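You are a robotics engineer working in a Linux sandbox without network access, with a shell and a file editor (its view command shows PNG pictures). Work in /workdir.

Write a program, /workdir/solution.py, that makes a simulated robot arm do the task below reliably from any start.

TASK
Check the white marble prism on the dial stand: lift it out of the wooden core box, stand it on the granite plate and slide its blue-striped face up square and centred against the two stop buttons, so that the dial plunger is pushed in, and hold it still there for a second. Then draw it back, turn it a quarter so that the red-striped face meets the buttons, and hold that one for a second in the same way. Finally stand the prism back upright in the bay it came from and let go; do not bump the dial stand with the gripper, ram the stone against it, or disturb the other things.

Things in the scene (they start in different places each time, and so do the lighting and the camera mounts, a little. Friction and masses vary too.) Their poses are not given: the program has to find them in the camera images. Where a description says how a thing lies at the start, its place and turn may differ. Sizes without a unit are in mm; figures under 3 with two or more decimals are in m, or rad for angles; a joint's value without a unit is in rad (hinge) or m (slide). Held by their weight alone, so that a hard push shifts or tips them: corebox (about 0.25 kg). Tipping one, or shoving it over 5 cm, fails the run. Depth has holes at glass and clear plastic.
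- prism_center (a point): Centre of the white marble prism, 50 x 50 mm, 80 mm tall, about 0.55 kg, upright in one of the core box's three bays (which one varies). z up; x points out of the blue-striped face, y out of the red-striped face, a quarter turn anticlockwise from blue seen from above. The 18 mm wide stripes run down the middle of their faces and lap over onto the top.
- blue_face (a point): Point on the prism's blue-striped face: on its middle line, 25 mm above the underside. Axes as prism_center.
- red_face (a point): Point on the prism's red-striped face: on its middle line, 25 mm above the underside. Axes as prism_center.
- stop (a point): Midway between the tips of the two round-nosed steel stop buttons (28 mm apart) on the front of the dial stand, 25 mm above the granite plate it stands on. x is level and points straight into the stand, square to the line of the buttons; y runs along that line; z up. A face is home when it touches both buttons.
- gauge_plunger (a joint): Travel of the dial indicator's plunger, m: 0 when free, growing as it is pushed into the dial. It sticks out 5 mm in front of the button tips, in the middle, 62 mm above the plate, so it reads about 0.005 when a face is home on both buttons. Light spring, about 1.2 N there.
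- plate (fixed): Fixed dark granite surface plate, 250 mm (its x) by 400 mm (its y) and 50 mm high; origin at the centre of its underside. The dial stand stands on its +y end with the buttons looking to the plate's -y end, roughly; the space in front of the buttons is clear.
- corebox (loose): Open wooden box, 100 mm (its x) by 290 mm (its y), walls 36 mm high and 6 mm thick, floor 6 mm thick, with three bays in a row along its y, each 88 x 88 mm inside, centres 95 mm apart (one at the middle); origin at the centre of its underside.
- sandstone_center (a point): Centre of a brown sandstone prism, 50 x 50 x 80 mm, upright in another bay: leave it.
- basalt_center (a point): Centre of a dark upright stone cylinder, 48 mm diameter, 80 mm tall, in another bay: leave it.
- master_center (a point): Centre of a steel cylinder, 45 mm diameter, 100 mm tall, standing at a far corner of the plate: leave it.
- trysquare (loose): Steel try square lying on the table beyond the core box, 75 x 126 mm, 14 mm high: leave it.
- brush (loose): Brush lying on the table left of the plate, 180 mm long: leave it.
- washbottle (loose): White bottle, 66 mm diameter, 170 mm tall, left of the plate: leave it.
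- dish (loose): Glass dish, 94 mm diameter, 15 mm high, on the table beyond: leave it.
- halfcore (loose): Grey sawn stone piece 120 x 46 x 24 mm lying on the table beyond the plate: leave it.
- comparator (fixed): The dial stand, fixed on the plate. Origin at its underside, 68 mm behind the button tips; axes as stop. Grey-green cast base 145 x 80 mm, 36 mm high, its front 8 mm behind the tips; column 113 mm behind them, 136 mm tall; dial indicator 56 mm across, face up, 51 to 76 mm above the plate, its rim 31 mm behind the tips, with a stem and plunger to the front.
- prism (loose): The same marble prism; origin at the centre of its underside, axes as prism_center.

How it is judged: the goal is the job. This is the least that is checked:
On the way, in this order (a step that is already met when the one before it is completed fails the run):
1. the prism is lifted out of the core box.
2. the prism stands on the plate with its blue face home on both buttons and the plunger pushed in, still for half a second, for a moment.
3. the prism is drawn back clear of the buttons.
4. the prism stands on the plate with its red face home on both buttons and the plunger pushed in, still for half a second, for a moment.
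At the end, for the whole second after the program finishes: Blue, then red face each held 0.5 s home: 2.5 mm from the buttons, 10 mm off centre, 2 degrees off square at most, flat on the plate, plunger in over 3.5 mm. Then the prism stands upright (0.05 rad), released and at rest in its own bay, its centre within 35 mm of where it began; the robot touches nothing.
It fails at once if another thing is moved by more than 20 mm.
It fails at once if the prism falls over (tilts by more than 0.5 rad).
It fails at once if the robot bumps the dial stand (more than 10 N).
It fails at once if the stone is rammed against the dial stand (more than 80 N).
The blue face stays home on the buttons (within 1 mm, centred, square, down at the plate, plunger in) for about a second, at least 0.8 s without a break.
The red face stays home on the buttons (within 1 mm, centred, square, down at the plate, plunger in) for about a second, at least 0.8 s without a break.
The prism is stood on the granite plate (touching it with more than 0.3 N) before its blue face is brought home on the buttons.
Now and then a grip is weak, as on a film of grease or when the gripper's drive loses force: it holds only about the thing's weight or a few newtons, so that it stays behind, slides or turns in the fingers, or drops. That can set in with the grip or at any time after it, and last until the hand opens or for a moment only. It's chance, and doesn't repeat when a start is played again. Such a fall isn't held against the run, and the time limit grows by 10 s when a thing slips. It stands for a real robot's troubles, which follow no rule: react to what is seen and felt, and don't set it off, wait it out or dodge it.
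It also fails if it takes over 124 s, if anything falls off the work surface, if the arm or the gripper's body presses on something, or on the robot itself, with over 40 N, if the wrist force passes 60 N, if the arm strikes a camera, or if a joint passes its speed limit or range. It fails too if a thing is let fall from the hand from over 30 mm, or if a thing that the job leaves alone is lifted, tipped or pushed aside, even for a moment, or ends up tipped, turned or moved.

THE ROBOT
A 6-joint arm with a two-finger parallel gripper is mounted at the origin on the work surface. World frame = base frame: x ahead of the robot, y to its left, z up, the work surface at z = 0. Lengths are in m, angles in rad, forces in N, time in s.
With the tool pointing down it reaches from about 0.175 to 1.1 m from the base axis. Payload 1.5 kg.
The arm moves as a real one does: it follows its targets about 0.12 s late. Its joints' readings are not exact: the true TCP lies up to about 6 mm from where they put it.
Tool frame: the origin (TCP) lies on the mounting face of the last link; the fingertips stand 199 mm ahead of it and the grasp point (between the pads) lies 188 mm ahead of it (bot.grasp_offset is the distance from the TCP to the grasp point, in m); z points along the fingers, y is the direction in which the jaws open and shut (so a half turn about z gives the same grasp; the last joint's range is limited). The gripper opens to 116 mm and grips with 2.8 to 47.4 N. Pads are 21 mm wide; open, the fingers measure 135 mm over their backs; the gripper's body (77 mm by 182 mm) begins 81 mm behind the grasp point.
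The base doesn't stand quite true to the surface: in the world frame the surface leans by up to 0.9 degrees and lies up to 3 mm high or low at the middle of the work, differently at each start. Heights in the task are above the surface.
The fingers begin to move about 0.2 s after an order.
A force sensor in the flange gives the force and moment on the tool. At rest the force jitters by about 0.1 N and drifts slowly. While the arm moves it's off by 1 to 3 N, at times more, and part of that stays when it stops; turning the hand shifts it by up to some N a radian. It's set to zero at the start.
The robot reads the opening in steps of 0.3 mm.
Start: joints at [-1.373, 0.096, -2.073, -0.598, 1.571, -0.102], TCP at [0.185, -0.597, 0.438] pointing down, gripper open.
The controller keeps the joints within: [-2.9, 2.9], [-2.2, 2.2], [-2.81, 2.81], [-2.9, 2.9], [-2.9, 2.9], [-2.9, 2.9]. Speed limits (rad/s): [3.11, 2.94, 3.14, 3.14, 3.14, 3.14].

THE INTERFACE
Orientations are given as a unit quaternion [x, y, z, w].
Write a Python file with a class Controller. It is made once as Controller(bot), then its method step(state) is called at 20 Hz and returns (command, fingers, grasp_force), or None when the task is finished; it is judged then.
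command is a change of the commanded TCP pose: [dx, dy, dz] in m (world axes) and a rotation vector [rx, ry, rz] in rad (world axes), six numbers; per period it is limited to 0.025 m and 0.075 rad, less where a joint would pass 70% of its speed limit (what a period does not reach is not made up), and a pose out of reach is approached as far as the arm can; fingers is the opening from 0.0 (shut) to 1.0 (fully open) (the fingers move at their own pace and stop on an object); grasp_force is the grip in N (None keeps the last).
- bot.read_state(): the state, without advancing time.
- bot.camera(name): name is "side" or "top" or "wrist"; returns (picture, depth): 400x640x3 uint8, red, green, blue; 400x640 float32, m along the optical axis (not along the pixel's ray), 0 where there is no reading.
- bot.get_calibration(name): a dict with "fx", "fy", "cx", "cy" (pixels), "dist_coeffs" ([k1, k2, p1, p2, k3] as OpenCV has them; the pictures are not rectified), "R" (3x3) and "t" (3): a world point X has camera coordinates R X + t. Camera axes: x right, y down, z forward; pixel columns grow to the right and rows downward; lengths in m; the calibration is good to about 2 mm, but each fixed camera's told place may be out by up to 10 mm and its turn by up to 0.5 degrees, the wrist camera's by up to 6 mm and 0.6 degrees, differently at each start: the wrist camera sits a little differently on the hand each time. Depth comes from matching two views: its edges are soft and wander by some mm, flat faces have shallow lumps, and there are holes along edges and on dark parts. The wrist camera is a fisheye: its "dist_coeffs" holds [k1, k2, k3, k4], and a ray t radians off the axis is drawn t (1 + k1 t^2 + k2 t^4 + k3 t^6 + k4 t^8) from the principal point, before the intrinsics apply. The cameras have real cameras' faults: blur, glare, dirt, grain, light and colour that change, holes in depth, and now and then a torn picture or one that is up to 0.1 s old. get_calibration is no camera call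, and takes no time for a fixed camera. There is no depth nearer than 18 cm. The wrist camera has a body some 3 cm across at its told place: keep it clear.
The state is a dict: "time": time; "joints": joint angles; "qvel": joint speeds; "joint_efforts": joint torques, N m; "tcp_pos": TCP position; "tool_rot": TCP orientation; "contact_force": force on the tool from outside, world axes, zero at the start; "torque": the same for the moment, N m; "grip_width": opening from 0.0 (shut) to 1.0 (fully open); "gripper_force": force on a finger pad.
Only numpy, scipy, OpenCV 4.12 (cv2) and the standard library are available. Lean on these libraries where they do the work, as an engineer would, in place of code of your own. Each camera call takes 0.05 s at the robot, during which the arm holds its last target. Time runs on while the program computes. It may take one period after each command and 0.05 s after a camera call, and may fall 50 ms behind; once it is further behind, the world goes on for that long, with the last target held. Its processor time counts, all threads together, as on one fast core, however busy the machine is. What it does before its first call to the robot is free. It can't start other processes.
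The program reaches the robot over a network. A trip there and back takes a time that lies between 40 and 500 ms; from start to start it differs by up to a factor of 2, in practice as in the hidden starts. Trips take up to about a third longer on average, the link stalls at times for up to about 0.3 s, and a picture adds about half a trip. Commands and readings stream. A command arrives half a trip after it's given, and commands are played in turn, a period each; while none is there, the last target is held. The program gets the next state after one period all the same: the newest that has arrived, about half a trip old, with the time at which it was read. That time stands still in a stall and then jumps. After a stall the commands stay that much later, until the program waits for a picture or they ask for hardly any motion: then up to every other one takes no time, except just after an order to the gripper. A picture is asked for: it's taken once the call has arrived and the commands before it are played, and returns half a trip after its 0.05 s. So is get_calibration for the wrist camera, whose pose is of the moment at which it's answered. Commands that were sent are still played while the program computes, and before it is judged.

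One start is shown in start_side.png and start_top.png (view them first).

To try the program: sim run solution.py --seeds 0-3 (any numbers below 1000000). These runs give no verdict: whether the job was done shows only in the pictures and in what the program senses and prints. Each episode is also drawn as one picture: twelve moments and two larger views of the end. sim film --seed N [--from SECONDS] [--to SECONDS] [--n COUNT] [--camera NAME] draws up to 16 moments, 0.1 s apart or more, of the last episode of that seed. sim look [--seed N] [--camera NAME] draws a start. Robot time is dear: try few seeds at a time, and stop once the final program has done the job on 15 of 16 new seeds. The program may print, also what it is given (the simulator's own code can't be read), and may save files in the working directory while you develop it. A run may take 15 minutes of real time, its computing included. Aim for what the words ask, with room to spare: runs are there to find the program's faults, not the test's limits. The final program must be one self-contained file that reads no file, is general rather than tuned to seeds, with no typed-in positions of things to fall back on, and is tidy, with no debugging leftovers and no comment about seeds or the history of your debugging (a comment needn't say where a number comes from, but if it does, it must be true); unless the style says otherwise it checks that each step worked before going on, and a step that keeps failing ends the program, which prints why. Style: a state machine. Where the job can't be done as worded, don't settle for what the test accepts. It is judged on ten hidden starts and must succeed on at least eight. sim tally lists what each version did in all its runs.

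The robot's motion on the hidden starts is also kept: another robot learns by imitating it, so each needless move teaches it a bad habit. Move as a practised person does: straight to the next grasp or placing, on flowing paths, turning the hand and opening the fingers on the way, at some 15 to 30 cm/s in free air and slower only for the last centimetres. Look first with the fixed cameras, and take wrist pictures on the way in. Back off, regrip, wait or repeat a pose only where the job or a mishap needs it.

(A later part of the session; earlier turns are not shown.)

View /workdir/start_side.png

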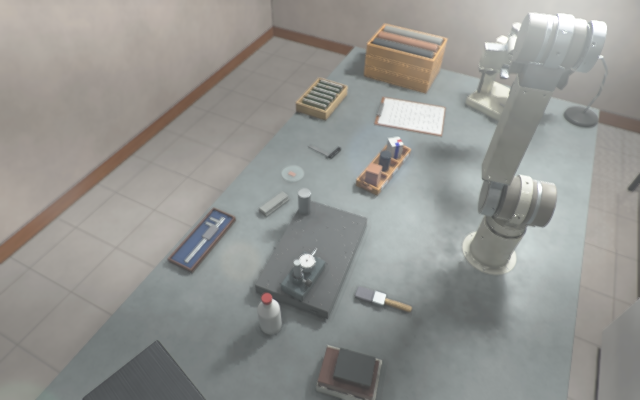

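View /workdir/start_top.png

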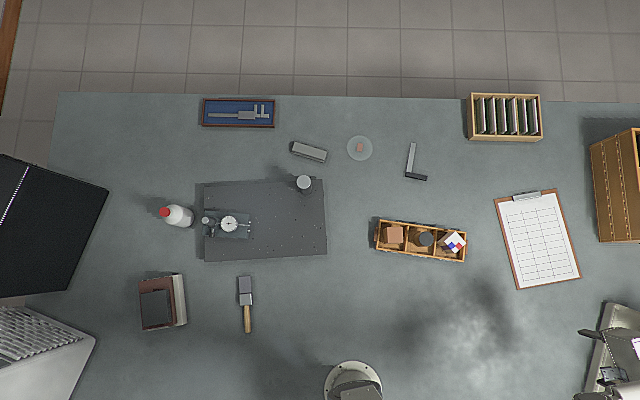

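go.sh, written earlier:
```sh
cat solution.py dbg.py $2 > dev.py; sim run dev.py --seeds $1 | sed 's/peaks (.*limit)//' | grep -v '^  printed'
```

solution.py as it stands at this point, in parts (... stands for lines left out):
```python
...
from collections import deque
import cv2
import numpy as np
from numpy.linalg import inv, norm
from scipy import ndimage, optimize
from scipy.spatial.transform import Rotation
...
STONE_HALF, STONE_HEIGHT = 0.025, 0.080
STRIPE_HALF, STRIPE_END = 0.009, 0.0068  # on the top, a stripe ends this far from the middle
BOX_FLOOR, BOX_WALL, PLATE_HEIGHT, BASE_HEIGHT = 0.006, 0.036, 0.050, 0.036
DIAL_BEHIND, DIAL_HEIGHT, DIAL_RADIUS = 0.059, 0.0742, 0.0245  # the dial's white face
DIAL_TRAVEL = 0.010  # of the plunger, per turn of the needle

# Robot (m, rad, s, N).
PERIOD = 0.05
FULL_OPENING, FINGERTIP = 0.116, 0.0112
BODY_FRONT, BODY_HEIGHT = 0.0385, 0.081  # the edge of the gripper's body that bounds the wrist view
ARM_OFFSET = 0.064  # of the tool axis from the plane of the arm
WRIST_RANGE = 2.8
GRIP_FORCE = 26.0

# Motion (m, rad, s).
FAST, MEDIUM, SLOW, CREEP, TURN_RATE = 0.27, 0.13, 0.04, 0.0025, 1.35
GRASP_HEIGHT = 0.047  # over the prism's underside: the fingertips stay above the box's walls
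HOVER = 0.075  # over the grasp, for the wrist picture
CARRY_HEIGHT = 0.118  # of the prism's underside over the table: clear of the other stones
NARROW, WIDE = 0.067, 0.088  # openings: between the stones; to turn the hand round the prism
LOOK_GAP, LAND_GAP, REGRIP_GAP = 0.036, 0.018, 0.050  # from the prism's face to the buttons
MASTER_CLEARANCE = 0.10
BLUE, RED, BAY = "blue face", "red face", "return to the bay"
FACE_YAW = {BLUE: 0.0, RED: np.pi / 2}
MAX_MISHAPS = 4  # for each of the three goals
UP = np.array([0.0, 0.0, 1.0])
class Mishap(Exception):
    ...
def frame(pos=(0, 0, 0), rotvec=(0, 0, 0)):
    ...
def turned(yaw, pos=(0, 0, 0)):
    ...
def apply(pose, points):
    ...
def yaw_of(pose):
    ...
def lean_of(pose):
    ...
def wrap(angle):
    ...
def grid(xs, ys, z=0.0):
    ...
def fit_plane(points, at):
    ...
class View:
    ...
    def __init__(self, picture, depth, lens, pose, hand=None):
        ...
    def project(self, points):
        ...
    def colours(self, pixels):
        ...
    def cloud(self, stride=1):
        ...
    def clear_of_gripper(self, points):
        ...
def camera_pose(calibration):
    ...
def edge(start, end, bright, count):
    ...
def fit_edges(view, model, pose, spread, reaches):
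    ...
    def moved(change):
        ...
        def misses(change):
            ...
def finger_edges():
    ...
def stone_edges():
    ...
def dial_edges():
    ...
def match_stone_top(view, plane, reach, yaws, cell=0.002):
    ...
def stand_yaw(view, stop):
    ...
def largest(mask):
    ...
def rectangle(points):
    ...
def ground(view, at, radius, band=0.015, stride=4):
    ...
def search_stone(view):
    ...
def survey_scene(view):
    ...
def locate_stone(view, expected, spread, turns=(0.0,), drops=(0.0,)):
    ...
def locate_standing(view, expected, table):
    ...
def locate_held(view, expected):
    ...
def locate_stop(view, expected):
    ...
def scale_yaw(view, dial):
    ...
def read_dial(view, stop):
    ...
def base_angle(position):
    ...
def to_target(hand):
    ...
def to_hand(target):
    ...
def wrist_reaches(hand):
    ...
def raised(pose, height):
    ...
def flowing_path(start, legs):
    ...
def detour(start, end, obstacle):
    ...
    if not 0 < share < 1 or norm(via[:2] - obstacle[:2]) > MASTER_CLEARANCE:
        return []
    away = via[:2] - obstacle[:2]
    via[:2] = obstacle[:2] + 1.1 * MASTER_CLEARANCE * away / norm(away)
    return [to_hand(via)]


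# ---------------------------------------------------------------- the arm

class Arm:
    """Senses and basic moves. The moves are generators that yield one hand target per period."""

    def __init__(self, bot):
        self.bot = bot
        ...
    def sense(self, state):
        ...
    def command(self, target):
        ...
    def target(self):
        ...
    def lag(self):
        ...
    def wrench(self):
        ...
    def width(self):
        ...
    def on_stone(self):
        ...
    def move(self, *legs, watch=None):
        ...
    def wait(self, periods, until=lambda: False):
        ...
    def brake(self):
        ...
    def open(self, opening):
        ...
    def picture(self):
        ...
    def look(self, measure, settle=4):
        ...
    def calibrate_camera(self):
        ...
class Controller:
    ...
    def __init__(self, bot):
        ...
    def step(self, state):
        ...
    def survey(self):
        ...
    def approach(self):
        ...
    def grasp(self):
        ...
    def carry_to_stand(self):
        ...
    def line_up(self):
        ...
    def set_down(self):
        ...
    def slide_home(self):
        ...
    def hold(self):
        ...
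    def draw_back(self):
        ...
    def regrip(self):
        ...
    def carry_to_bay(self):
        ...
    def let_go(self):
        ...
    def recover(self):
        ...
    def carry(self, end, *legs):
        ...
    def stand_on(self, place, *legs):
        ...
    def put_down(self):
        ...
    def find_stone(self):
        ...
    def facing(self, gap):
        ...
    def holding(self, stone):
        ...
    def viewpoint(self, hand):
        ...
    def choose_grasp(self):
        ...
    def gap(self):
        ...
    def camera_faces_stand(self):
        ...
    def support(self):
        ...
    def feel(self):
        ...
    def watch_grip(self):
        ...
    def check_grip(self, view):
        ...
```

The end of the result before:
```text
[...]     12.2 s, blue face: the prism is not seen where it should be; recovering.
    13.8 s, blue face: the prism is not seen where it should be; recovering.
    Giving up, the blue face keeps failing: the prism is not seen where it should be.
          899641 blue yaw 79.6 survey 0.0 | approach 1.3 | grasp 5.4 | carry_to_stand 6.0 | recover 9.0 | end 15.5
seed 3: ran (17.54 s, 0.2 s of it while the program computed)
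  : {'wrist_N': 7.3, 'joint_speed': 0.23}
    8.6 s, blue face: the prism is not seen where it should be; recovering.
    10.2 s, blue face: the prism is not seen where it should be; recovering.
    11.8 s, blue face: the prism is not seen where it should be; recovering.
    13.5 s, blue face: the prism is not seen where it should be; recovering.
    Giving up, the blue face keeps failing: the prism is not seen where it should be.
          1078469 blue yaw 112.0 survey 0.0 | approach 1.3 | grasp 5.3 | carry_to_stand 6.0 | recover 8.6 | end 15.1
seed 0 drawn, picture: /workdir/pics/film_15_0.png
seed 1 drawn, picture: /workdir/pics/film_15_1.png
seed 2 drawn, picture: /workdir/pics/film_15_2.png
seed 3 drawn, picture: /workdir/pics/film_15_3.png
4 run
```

```bash
cd /workdir; cat > t6.py <<'E'
from solution import *
import pickle
np.set_printoptions(precision=2,suppress=True,linewidth=160)
def v6(T): return np.r_[T[:3,3]*1e3,np.degrees([-T[1,2],T[0,2],yaw_of(T)])].round(1)
for i,y in [(1040315,0),(1302542,np.pi),(899641,0),(1078469,0)]:
    log,pics,stop,bay=pickle.load(open(f'd/r_{i}.pkl','rb'));v=View(*pics[3])
    top=v.hand@turned(y,.033*UP)
    for d in (0,.012,.024,-.012):
        s,T=match_stone_top(v,top@frame(-d*UP),.024,(0,));m=stone_edges();m=m[v.clear_of_gripper(apply(T,m[:,0]))]
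        T2,q=fit_edges(v,m,T,(0.004, 0.004, 0.01, 0, 0.1, 0),(8,4,2));print(d,round(s,2),v6(inv(v.hand)@T),len(m),v6(inv(v.hand)@T2),q)
E
python3 t6.py
```

```text
0 0.76 [-2. -0. 33.  0. -0.  0.] 13 [ 0.5  0.4 35.   0.  -0.1  0. ] 0.3076923076923077
0.012 0.71 [-10.  -2.  21.   0.  -0.   0.] 10 [-10.  -2.  21.   0.  -0.   0.] 0.0
Traceback (most recent call last):
  File "/workdir/t6.py", line 10, in <module>
    T2,q=fit_edges(v,m,T,(0.004, 0.004, 0.01, 0, 0.1, 0),(8,4,2));print(d,round(s,2),v6(inv(v.hand)@T),len(m),v6(inv(v.hand)@T2),q)
         ~~~~~~~~~^^^^^^^^^^^^^^^^^^^^^^^^^^^^^^^^^^^^^^^^^^^^^^^
  File "/workdir/solution.py", line 165, in fit_edges
    here, ahead, beside = view.project(
                          ~~~~~~~~~~~~^
  File "/workdir/solution.py", line 117, in project
    return pixels.reshape(points.shape[:-1] + (2,))
           ^^^^^^^^^^^^^^
AttributeError: 'NoneType' object has no attribute 'reshape'
```

```bash
cd /workdir; cat > t7.py <<'E'
from solution import *
import pickle
def hand(st): return frame(st['tcp_pos'],Rotation.from_quat(st['tool_rot']).as_rotvec())@frame((0,0,.1878),(np.pi,0,0))
A=[];B=[]
for n,i in enumerate([1040315,1302542,899641,1078469,1138472,1114840]):
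    o=pickle.load(open(f'd/p0_{i}.pkl','rb'))
    im,d,c=o['wrist'];v=View(im,d,c,inv(hand(o['st']))@camera_pose(c),np.eye(4))
    T,q=fit_edges(v,finger_edges(),np.eye(4),[.004]*3+[.005]*3,(14,6,3));v.pose=inv(T)@v.pose;e=v.pose[:3,3]
    sl=np.arange(.5,.95,.002);p=v.colours(v.project(e+grid(-sl*.1,np.linspace(0,.02,10),-.1))).mean((1,2));s=sl[np.argmin(np.diff(p))];print(e,s)
    A.append([1,-s]);B.append(e[0]-s*e[2])
print(np.linalg.lstsq(A,B,rcond=None)[:2])
E
python3 t7.py
```

```text
[0.07220249 0.02091437 0.16527014] 0.7720000000000002
[0.07102859 0.01473924 0.16640903] 0.7460000000000002
[0.07344473 0.01887623 0.16788222] 0.7620000000000002
[0.06851765 0.01906514 0.16460174] 0.7240000000000002
[0.06753585 0.01824162 0.17147535] 0.6380000000000001
[0.06469726 0.02004884 0.16969713] 0.6200000000000001
(array([0.02158165, 0.09983679]), array([1.61248745e-07]))
```

```bash
cd /workdir; sed -i 's/BODY_FRONT, BODY_HEIGHT = 0.0385, 0.081/BODY_FRONT, BODY_HEIGHT = 0.023, 0.100/' solution.py; grep -n "^BODY_F" solution.py; sh go.sh 0-2
```

```text
29:BODY_FRONT, BODY_HEIGHT = 0.023, 0.100  # the edge of the gripper's body that bounds the wrist view
seed 0: stopped at 11.87 s: the program stopped with an error, or used up its computing time (11.87 s, 0.25 s of it while the program computed)
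  : {'wrist_N': 7.21, 'joint_speed': 0.34}
    Traceback (most recent call last):
      File "/workdir/dev.py", line 952, in step
        r=super().step(st)
      File "/workdir/dev.py", line 598, in step
        return self.arm.command(next(self.running))
                                ~~~~^^^^^^^^^^^^^^
      File "/workdir/dev.py", line 702, in slide_home
        sink += self.sinking(support)
                ^^^^^^^^^^^^
    AttributeError: 'Controller' object has no attribute 'sinking'
          held [-2.7  0.2 33.5 -0.  -0.8 -0. ]
          1040315 blue yaw 78.7 survey 0.0 | approach 1.3 | grasp 5.3 | carry_to_stand 6.0 | set_down 8.7
seed 1: stopped at 12.57 s: the program stopped with an error, or used up its computing time (12.57 s, 0.26 s of it while the program computed)
  : {'wrist_N': 6.81, 'joint_speed': 0.43}
    Traceback (most recent call last):
      File "/workdir/dev.py", line 952, in step
        r=super().step(st)
      File "/workdir/dev.py", line 598, in step
        return self.arm.command(next(self.running))
                                ~~~~^^^^^^^^^^^^^^
      File "/workdir/dev.py", line 702, in slide_home
        sink += self.sinking(support)
                ^^^^^^^^^^^^
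    AttributeError: 'Controller' object has no attribute 'sinking'
          held [  -1.3   -0.    31.5    0.    -0.2 -180. ]
          1302542 blue yaw 149.1 survey 0.0 | approach 1.0 | grasp 5.4 | carry_to_stand 6.0 | set_down 8.7
seed 2: stopped at 11.45 s: the program stopped with an error, or used up its computing time (11.45 s, 0.22 s of it while the program computed)
  : {'wrist_N': 8.56, 'joint_speed': 0.33}
    Traceback (most recent call last):
      File "/workdir/dev.py", line 952, in step
        r=super().step(st)
      File "/workdir/dev.py", line 598, in step
        return self.arm.command(next(self.running))
                                ~~~~^^^^^^^^^^^^^^
      File "/workdir/dev.py", line 702, in slide_home
        sink += self.sinking(support)
                ^^^^^^^^^^^^
    AttributeError: 'Controller' object has no attribute 'sinking'
          held [-0.5  0.  32.7 -0.  -1.2  0. ]
          899641 blue yaw 79.8 survey 0.0 | approach 1.3 | grasp 5.5 | carry_to_stand 6.2 | set_down 9.1
seed 0 drawn, picture: /workdir/pics/film_18_0.png
seed 1 drawn, picture: /workdir/pics/film_18_1.png
seed 2 drawn, picture: /workdir/pics/film_18_2.png
3 run
```

```bash
cd /workdir; python3 - <<'E'
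s=open('solution.py').read()
s=s.replace("self.sinking(","sinking(")
s=s.replace('''# ---------------------------------------------------------------- the arm''','''def sinking(support):
    """How far to lower the hand in one period so that the plate bears about the prism's weight."""
    return PERIOD * np.clip(0.00007 * (6.5 - support), -0.0015, 0.0005)


# ---------------------------------------------------------------- the arm''')
open('solution.py','w').write(s)
E
sh go.sh 0-1
```

```text
seed 0: ran (32.19 s, 0.27 s of it while the program computed)
  : {'wrist_N': 12.43, 'joint_speed': 0.43}
          held [-3.4  0.2 34.6 -0.   0.9  0. ]
          held [-3.5  0.1 34.6  0.   1.2 -0. ]
          home: hand [-22.5  -0.7  43.8  -0.3   0.1  -0.2] gap 1.0 F [-9.79  0.94  7.45] sup 13.3 off 3.2 maxsup 14.8 air 0.00 lag 9 w 5.9
    The blue face was held home; the dial read 4.7 mm.
          held [ -0.5  -0.   30.7   0.3   0.  -90. ]
          home: hand [-25.7  -0.1  47.3   0.   -0.   -0. ] gap 0.7 F [-5.32  1.26 -1.53] sup 4.2 off -7.6 maxsup 10.2 air 0.00 lag 9 w 5.8
    The red face was held home; the dial read 5.0 mm.
          held [ -0.7  -0.1  30.3   0.   -0.  -90. ]
    Done: the prism is back, 2.4 mm from where it began.
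          1040315 blue yaw 78.8 survey 0.0 | approach 1.2 | grasp 5.3 | carry_to_stand 5.9 | set_down 8.7 | slide_home 11.7 | hold 14.6 | draw_back 15.3 | regrip 18.5 | grasp 20.7 | slide_home 21.5 | hold 23.7 | carry_to_bay 24.4 | let_go 28.6 | end 30.1
seed 1: ran (34.08 s, 0.24 s of it while the program computed)
  : {'wrist_N': 12.51, 'joint_speed': 0.44}
          held [  -1.2    0.    31.7    0.    -0.2 -180. ]
          held [  -0.8   -0.1   32.1    0.     0.5 -180. ]
          home: hand [-25.9  -0.7  46.6  -0.2   0.2 179.9] gap -0.3 F [-8.73  0.34  6.52] sup 12.0 off 2.2 maxsup 14.7 air 0.00 lag 7 w 5.5
    The blue face was held home.
          held [ 0.5  0.  33.1  0.6  0.  90. ]
          home: hand [-24.9  -0.5  46.3  -0.    0.1 179.9] gap -0.0 F [-9.95  0.76  7.36] sup 12.3 off 0.8 maxsup 12.3 air 0.00 lag 7 w 5.0
    The red face was held home.
          held [ 0.5  0.1 33.4  0.7  0.  90. ]
    Done: the prism is back, 1.9 mm from where it began.
          1302542 blue yaw 149.1 survey 0.0 | approach 0.9 | grasp 5.3 | carry_to_stand 5.9 | set_down 8.6 | slide_home 12.4 | hold 15.2 | draw_back 16.0 | regrip 18.0 | grasp 20.1 | line_up 20.8 | slide_home 23.8 | hold 26.2 | carry_to_bay 27.0 | let_go 30.9 | end 32.3
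seed 0 drawn, picture: /workdir/pics/film_20_0.png
seed 1 drawn, picture: /workdir/pics/film_20_1.png
2 run
```

View /workdir/pics/film_20_1.png

```bash
cd /workdir; sh go.sh 2-7
```

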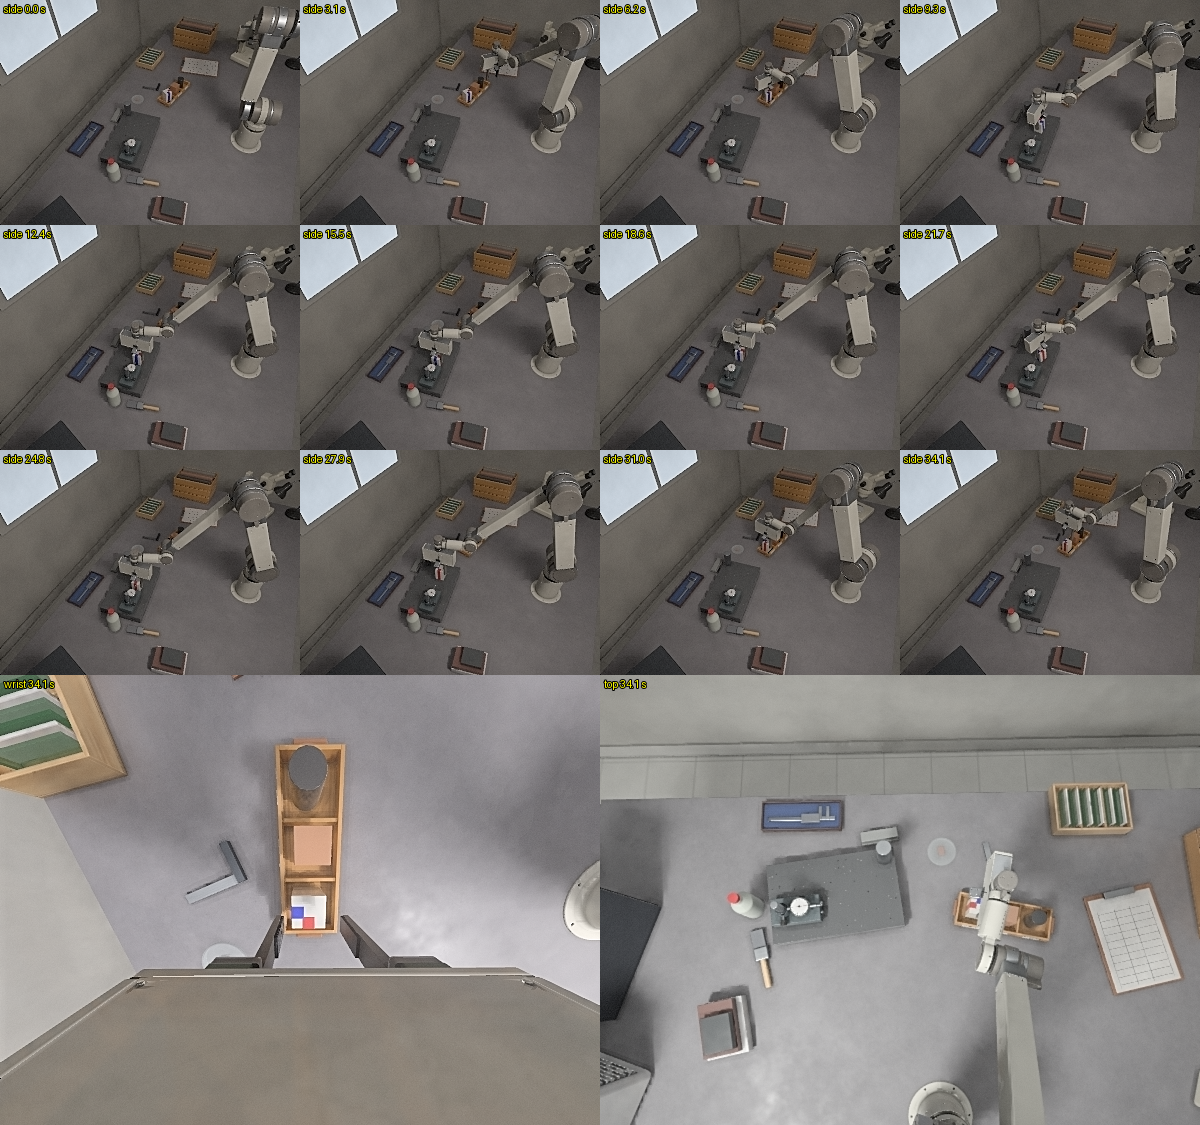

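```text
seed 2: ran (30.2 s, 0.28 s of it while the program computed)
  : {'wrist_N': 19.33, 'joint_speed': 0.43}
          held [-0.5  0.  32.7  0.  -1.1  0. ]
          held [-0.5 -0.  32.8 -0.  -1.2 -0. ]
          home: hand [-26.   -1.3  47.7  -0.3   0.1  -0.1] gap 1.6 F [-14.28   3.03  12.24] sup 17.8 off 0.6 maxsup 17.9 air 0.00 lag 9 w 5.6
    The blue face was held home; the dial read 4.8 mm.
          held [ -0.5  -0.1  30.6  -0.8  -0.  -90. ]
          home: hand [-26.5  -0.4  48.9  -0.1   0.1  -0.1] gap 1.5 F [-11.16   2.18   4.12] sup 9.4 off 5.4 maxsup 9.4 air 0.52 lag 9 w 5.3
    The red face was held home; the dial read 4.9 mm.
          held [ -0.4  -0.1  30.7  -1.5  -0.  -90. ]
    Done: the prism is back, 1.3 mm from where it began.
          899641 blue yaw 79.8 survey 0.0 | approach 1.3 | grasp 5.5 | carry_to_stand 6.2 | set_down 9.1 | slide_home 11.3 | hold 12.7 | draw_back 13.4 | regrip 15.9 | grasp 18.2 | slide_home 19.0 | hold 21.2 | carry_to_bay 21.9 | let_go 26.7 | end 28.2
seed 3: ran (48.39 s, 0.69 s of it while the program computed)
  : {'wrist_N': 8.62, 'joint_speed': 0.23}
          held [   0.     0.1   33.1   -0.     2.5 -180. ]
          held [  -0.     0.1   33.    -0.     2.5 -180. ]
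    8.6 s, blue face: the prism has shifted in the fingers; recovering.
          held [  -0.     0.1   33.    -0.     2.5 -180. ]
          held [   0.1    0.1   32.    -0.     2.3 -180. ]
          held [   0.     0.1   32.    -0.     2.3 -180. ]
    17.8 s, blue face: the prism has shifted in the fingers; recovering.
          held [   0.     0.1   32.    -0.     2.3 -180. ]
          held [   0.2    0.1   32.2   -0.     2.3 -180. ]
          held [   0.2    0.1   32.2   -0.     2.4 -180. ]
    27.2 s, blue face: the prism has shifted in the fingers; recovering.
          held [   0.2    0.1   32.2   -0.     2.4 -180. ]
          held [  -0.     0.1   31.8   -0.     2.3 -180. ]
          held [  -0.     0.1   31.8   -0.     2.4 -180. ]
    36.6 s, blue face: the prism has shifted in the fingers; recovering.
          held [  -0.1    0.1   31.8   -0.     2.3 -180. ]
          held [   0.1    0.1   31.8   -0.     2.4 -180. ]
          held [   0.1    0.1   31.8   -0.     2.4 -180. ]
    Giving up, the blue face keeps failing: the prism has shifted in the fingers.
          1078469 blue yaw 112.2 survey 0.0 | approach 1.3 | grasp 5.3 | carry_to_stand 6.0 | recover 8.6 | approach 13.3 | grasp 16.0 | carry_to_stand 16.7 | recover 17.8 | approach 22.7 | grasp 25.4 | carry_to_stand 26.1 | recover 27.2 | approach 32.1 | grasp 34.8 | carry_to_stand 35.5 | recover 36.6 | approach 41.4 | grasp 44.2 | carry_to_stand 44.9 | end 46.0
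seed 4: ran (30.68 s, 0.32 s of it while the program computed)
  : {'wrist_N': 16.98, 'joint_speed': 0.43}
          held [ 0.1  0.1 34.   0.   0.5 -0. ]
          held [ 0.1  0.  33.9 -0.   0.7 -0. ]
          home: hand [-24.9   0.1  47.4  -0.4  -0.1  -0.2] gap -0.3 F [-8.28 -0.6   8.06] sup 12.3 off 7.2 maxsup 18.5 air 0.00 lag 8 w 4.2
    The blue face was held home; the dial read 4.9 mm.
          held [  1.1   0.3  35.7   0.5  -0.  -90. ]
          home: hand [-25.9   0.3  45.9   0.1   0.   -0. ] gap 0.9 F [-6.98  0.93 -0.37] sup 4.8 off -0.4 maxsup 4.8 air 0.48 lag 8 w 5.1
    The red face was held home; the dial read 4.9 mm.
          held [  1.3   0.3  36.1   1.1   0.  -90. ]
    Done: the prism is back, 3.2 mm from where it began.
          1138472 blue yaw 79.0 survey 0.0 | approach 1.0 | grasp 4.9 | carry_to_stand 5.6 | set_down 8.5 | slide_home 10.2 | hold 13.5 | draw_back 14.3 | regrip 16.5 | grasp 18.6 | slide_home 19.4 | hold 22.7 | carry_to_bay 23.4 | let_go 27.4 | end 28.9
seed 5: ran (45.13 s, 0.78 s of it while the program computed)
  : {'wrist_N': 9.43, 'joint_speed': 0.31}
          held [  -0.5    0.2   32.6   -0.     4.  -180. ]
          held [  -0.5    0.2   32.6   -0.     4.  -180. ]
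    8.3 s, blue face: the prism has shifted in the fingers; recovering.
          held [  -0.5    0.2   32.6   -0.     4.1 -180. ]
          held [   0.1    0.2   32.5   -0.     3.4 -180. ]
          held [   0.1    0.2   32.6   -0.     3.4 -180. ]
    16.8 s, blue face: the prism has shifted in the fingers; recovering.
          held [   0.1    0.2   32.4   -0.     3.7 -180. ]
          held [   0.1    0.2   32.2   -0.     2.8 -180. ]
          held [   0.1    0.2   32.2   -0.     3.2 -180. ]
    25.5 s, blue face: the prism has shifted in the fingers; recovering.
          held [   0.2    0.2   32.3   -0.     3.5 -180. ]
          held [   0.1    0.1   32.4   -0.     2.7 -180. ]
          held [   0.2    0.2   32.4   -0.     2.6 -180. ]
    34.2 s, blue face: the prism has shifted in the fingers; recovering.
          held [   0.1    0.1   32.4   -0.     2.2 -180. ]
          held [  -0.1    0.1   32.1   -0.     3.3 -180. ]
          held [   0.1    0.2   32.3   -0.     3.5 -180. ]
    Giving up, the blue face keeps failing: the prism has shifted in the fingers.
          1114840 blue yaw -147.8 survey 0.0 | approach 1.0 | grasp 4.9 | carry_to_stand 5.5 | recover 8.3 | approach 12.6 | grasp 15.1 | carry_to_stand 15.7 | recover 16.8 | approach 21.2 | grasp 23.7 | carry_to_stand 24.3 | recover 25.5 | approach 30.0 | grasp 32.5 | carry_to_stand 33.1 | recover 34.2 | approach 38.8 | grasp 41.2 | carry_to_stand 41.8 | end 43.0
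seed 6: ran (48.69 s, 0.35 s of it while the program computed)
  : {'wrist_N': 14.66, 'joint_speed': 0.43}
          held [ 0.9  0.2 34.8  0.  -0.5 -0. ]
    21.8 s, blue face: the face does not settle on both buttons; recovering.
          home: hand [-26.8   2.5  48.7   0.3   0.   -6.2] gap 1.0 F [-14.27   4.72  -6.52] sup -1.0 off -33.8 maxsup 18.5 air 0.02 lag 10 w 5.4
          held [ 0.1  0.1 33.6 -0.  -1.1 -0. ]
          held [ 1.6  0.2 33.6  0.  -1.2 -0. ]
          home: hand [-26.4  -0.9  48.2  -0.2   0.1  -0.1] gap 1.5 F [-9.18  1.33  3.08] sup 8.8 off 0.8 maxsup 15.8 air 0.00 lag 10 w 5.7
    The blue face was held home; the dial read 4.8 mm.
          held [  0.6   0.1  32.5  -0.9  -0.  -90. ]
          home: hand [-25.9  -0.3  48.4  -0.   -0.   -0. ] gap 0.9 F [-8.07  2.64  1.68] sup 7.5 off 5.9 maxsup 7.5 air 0.46 lag 10 w 5.7
    The red face was held home; the dial read 4.9 mm.
          held [  0.4   0.1  33.    0.7   0.  -90. ]
    Done: the prism is back, 2.8 mm from where it began.
          863005 blue yaw -50.7 survey 0.0 | approach 1.4 | grasp 5.7 | carry_to_stand 6.4 | set_down 9.4 | slide_home 11.1 | recover 21.8 | approach 26.0 | grasp 28.8 | line_up 29.5 | slide_home 30.8 | hold 32.3 | draw_back 32.9 | regrip 35.2 | grasp 37.5 | slide_home 38.4 | hold 40.7 | carry_to_bay 41.3 | let_go 45.1 | end 46.6
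seed 7: ran (48.22 s, 0.53 s of it while the program computed)
  : {'wrist_N': 14.34, 'joint_speed': 0.43}
          held [ 1.6  0.1 35.1 -0.   3.4  0. ]
          held [ 1.6  0.1 35.   0.   3.3 -0. ]
    8.9 s, blue face: the prism has shifted in the fingers; recovering.
          held [ 1.6  0.1 35.   0.   3.  -0. ]
          held [ 0.2  0.1 33.5 -0.   2.1 -0. ]
          held [ 0.1  0.1 33.4  0.   2.2  0. ]
    17.4 s, blue face: the prism has shifted in the fingers; recovering.
          held [ 0.2  0.1 33.5 -0.   2.1 -0. ]
          held [-0.6  0.  32.5 -0.   1.8  0. ]
          held [-0.6  0.  32.6 -0.   1.5  0. ]
          home: hand [-24.2  -0.4  48.8  -0.4   0.    0.1] gap -0.2 F [-6.99 -1.55  4.15] sup 9.9 off 0.7 maxsup 18.3 air 0.00 lag 7 w 5.9
    The blue face was held home; the dial read 4.9 mm.
          held [  0.1   0.2  33.7  -1.5  -0.  -90. ]
          home: hand [-24.9   0.3  47.2   0.1  -0.   -0.1] gap -0.1 F [-8.28  2.08 -0.02] sup 5.8 off -0.8 maxsup 9.7 air 0.70 lag 7 w 5.9
    The red face was held home; the dial read 4.9 mm.
          held [ -0.8   0.1  32.7  -0.4   0.  -90. ]
    Done: the prism is back, 1.9 mm from where it began.
          1038170 blue yaw -112.6 survey 0.0 | approach 0.9 | grasp 4.4 | carry_to_stand 5.0 | recover 8.9 | approach 13.2 | grasp 15.8 | carry_to_stand 16.3 | recover 17.4 | approach 21.5 | grasp 23.9 | carry_to_stand 24.4 | set_down 25.5 | slide_home 27.4 | hold 31.1 | draw_back 31.8 | regrip 34.1 | grasp 36.2 | slide_home 36.9 | hold 40.0 | carry_to_bay 40.8 | let_go 45.0 | end 46.4
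seed 2 drawn, picture: /workdir/pics/film_26_2.png
seed 3 drawn, picture: /workdir/pics/film_26_3.png
seed 4 drawn, picture: /workdir/pics/film_26_4.png
seed 5 drawn, picture: /workdir/pics/film_26_5.png
seed 6 drawn, picture: /workdir/pics/film_26_6.png
seed 7 drawn, picture: /workdir/pics/film_26_7.png
6 run
```

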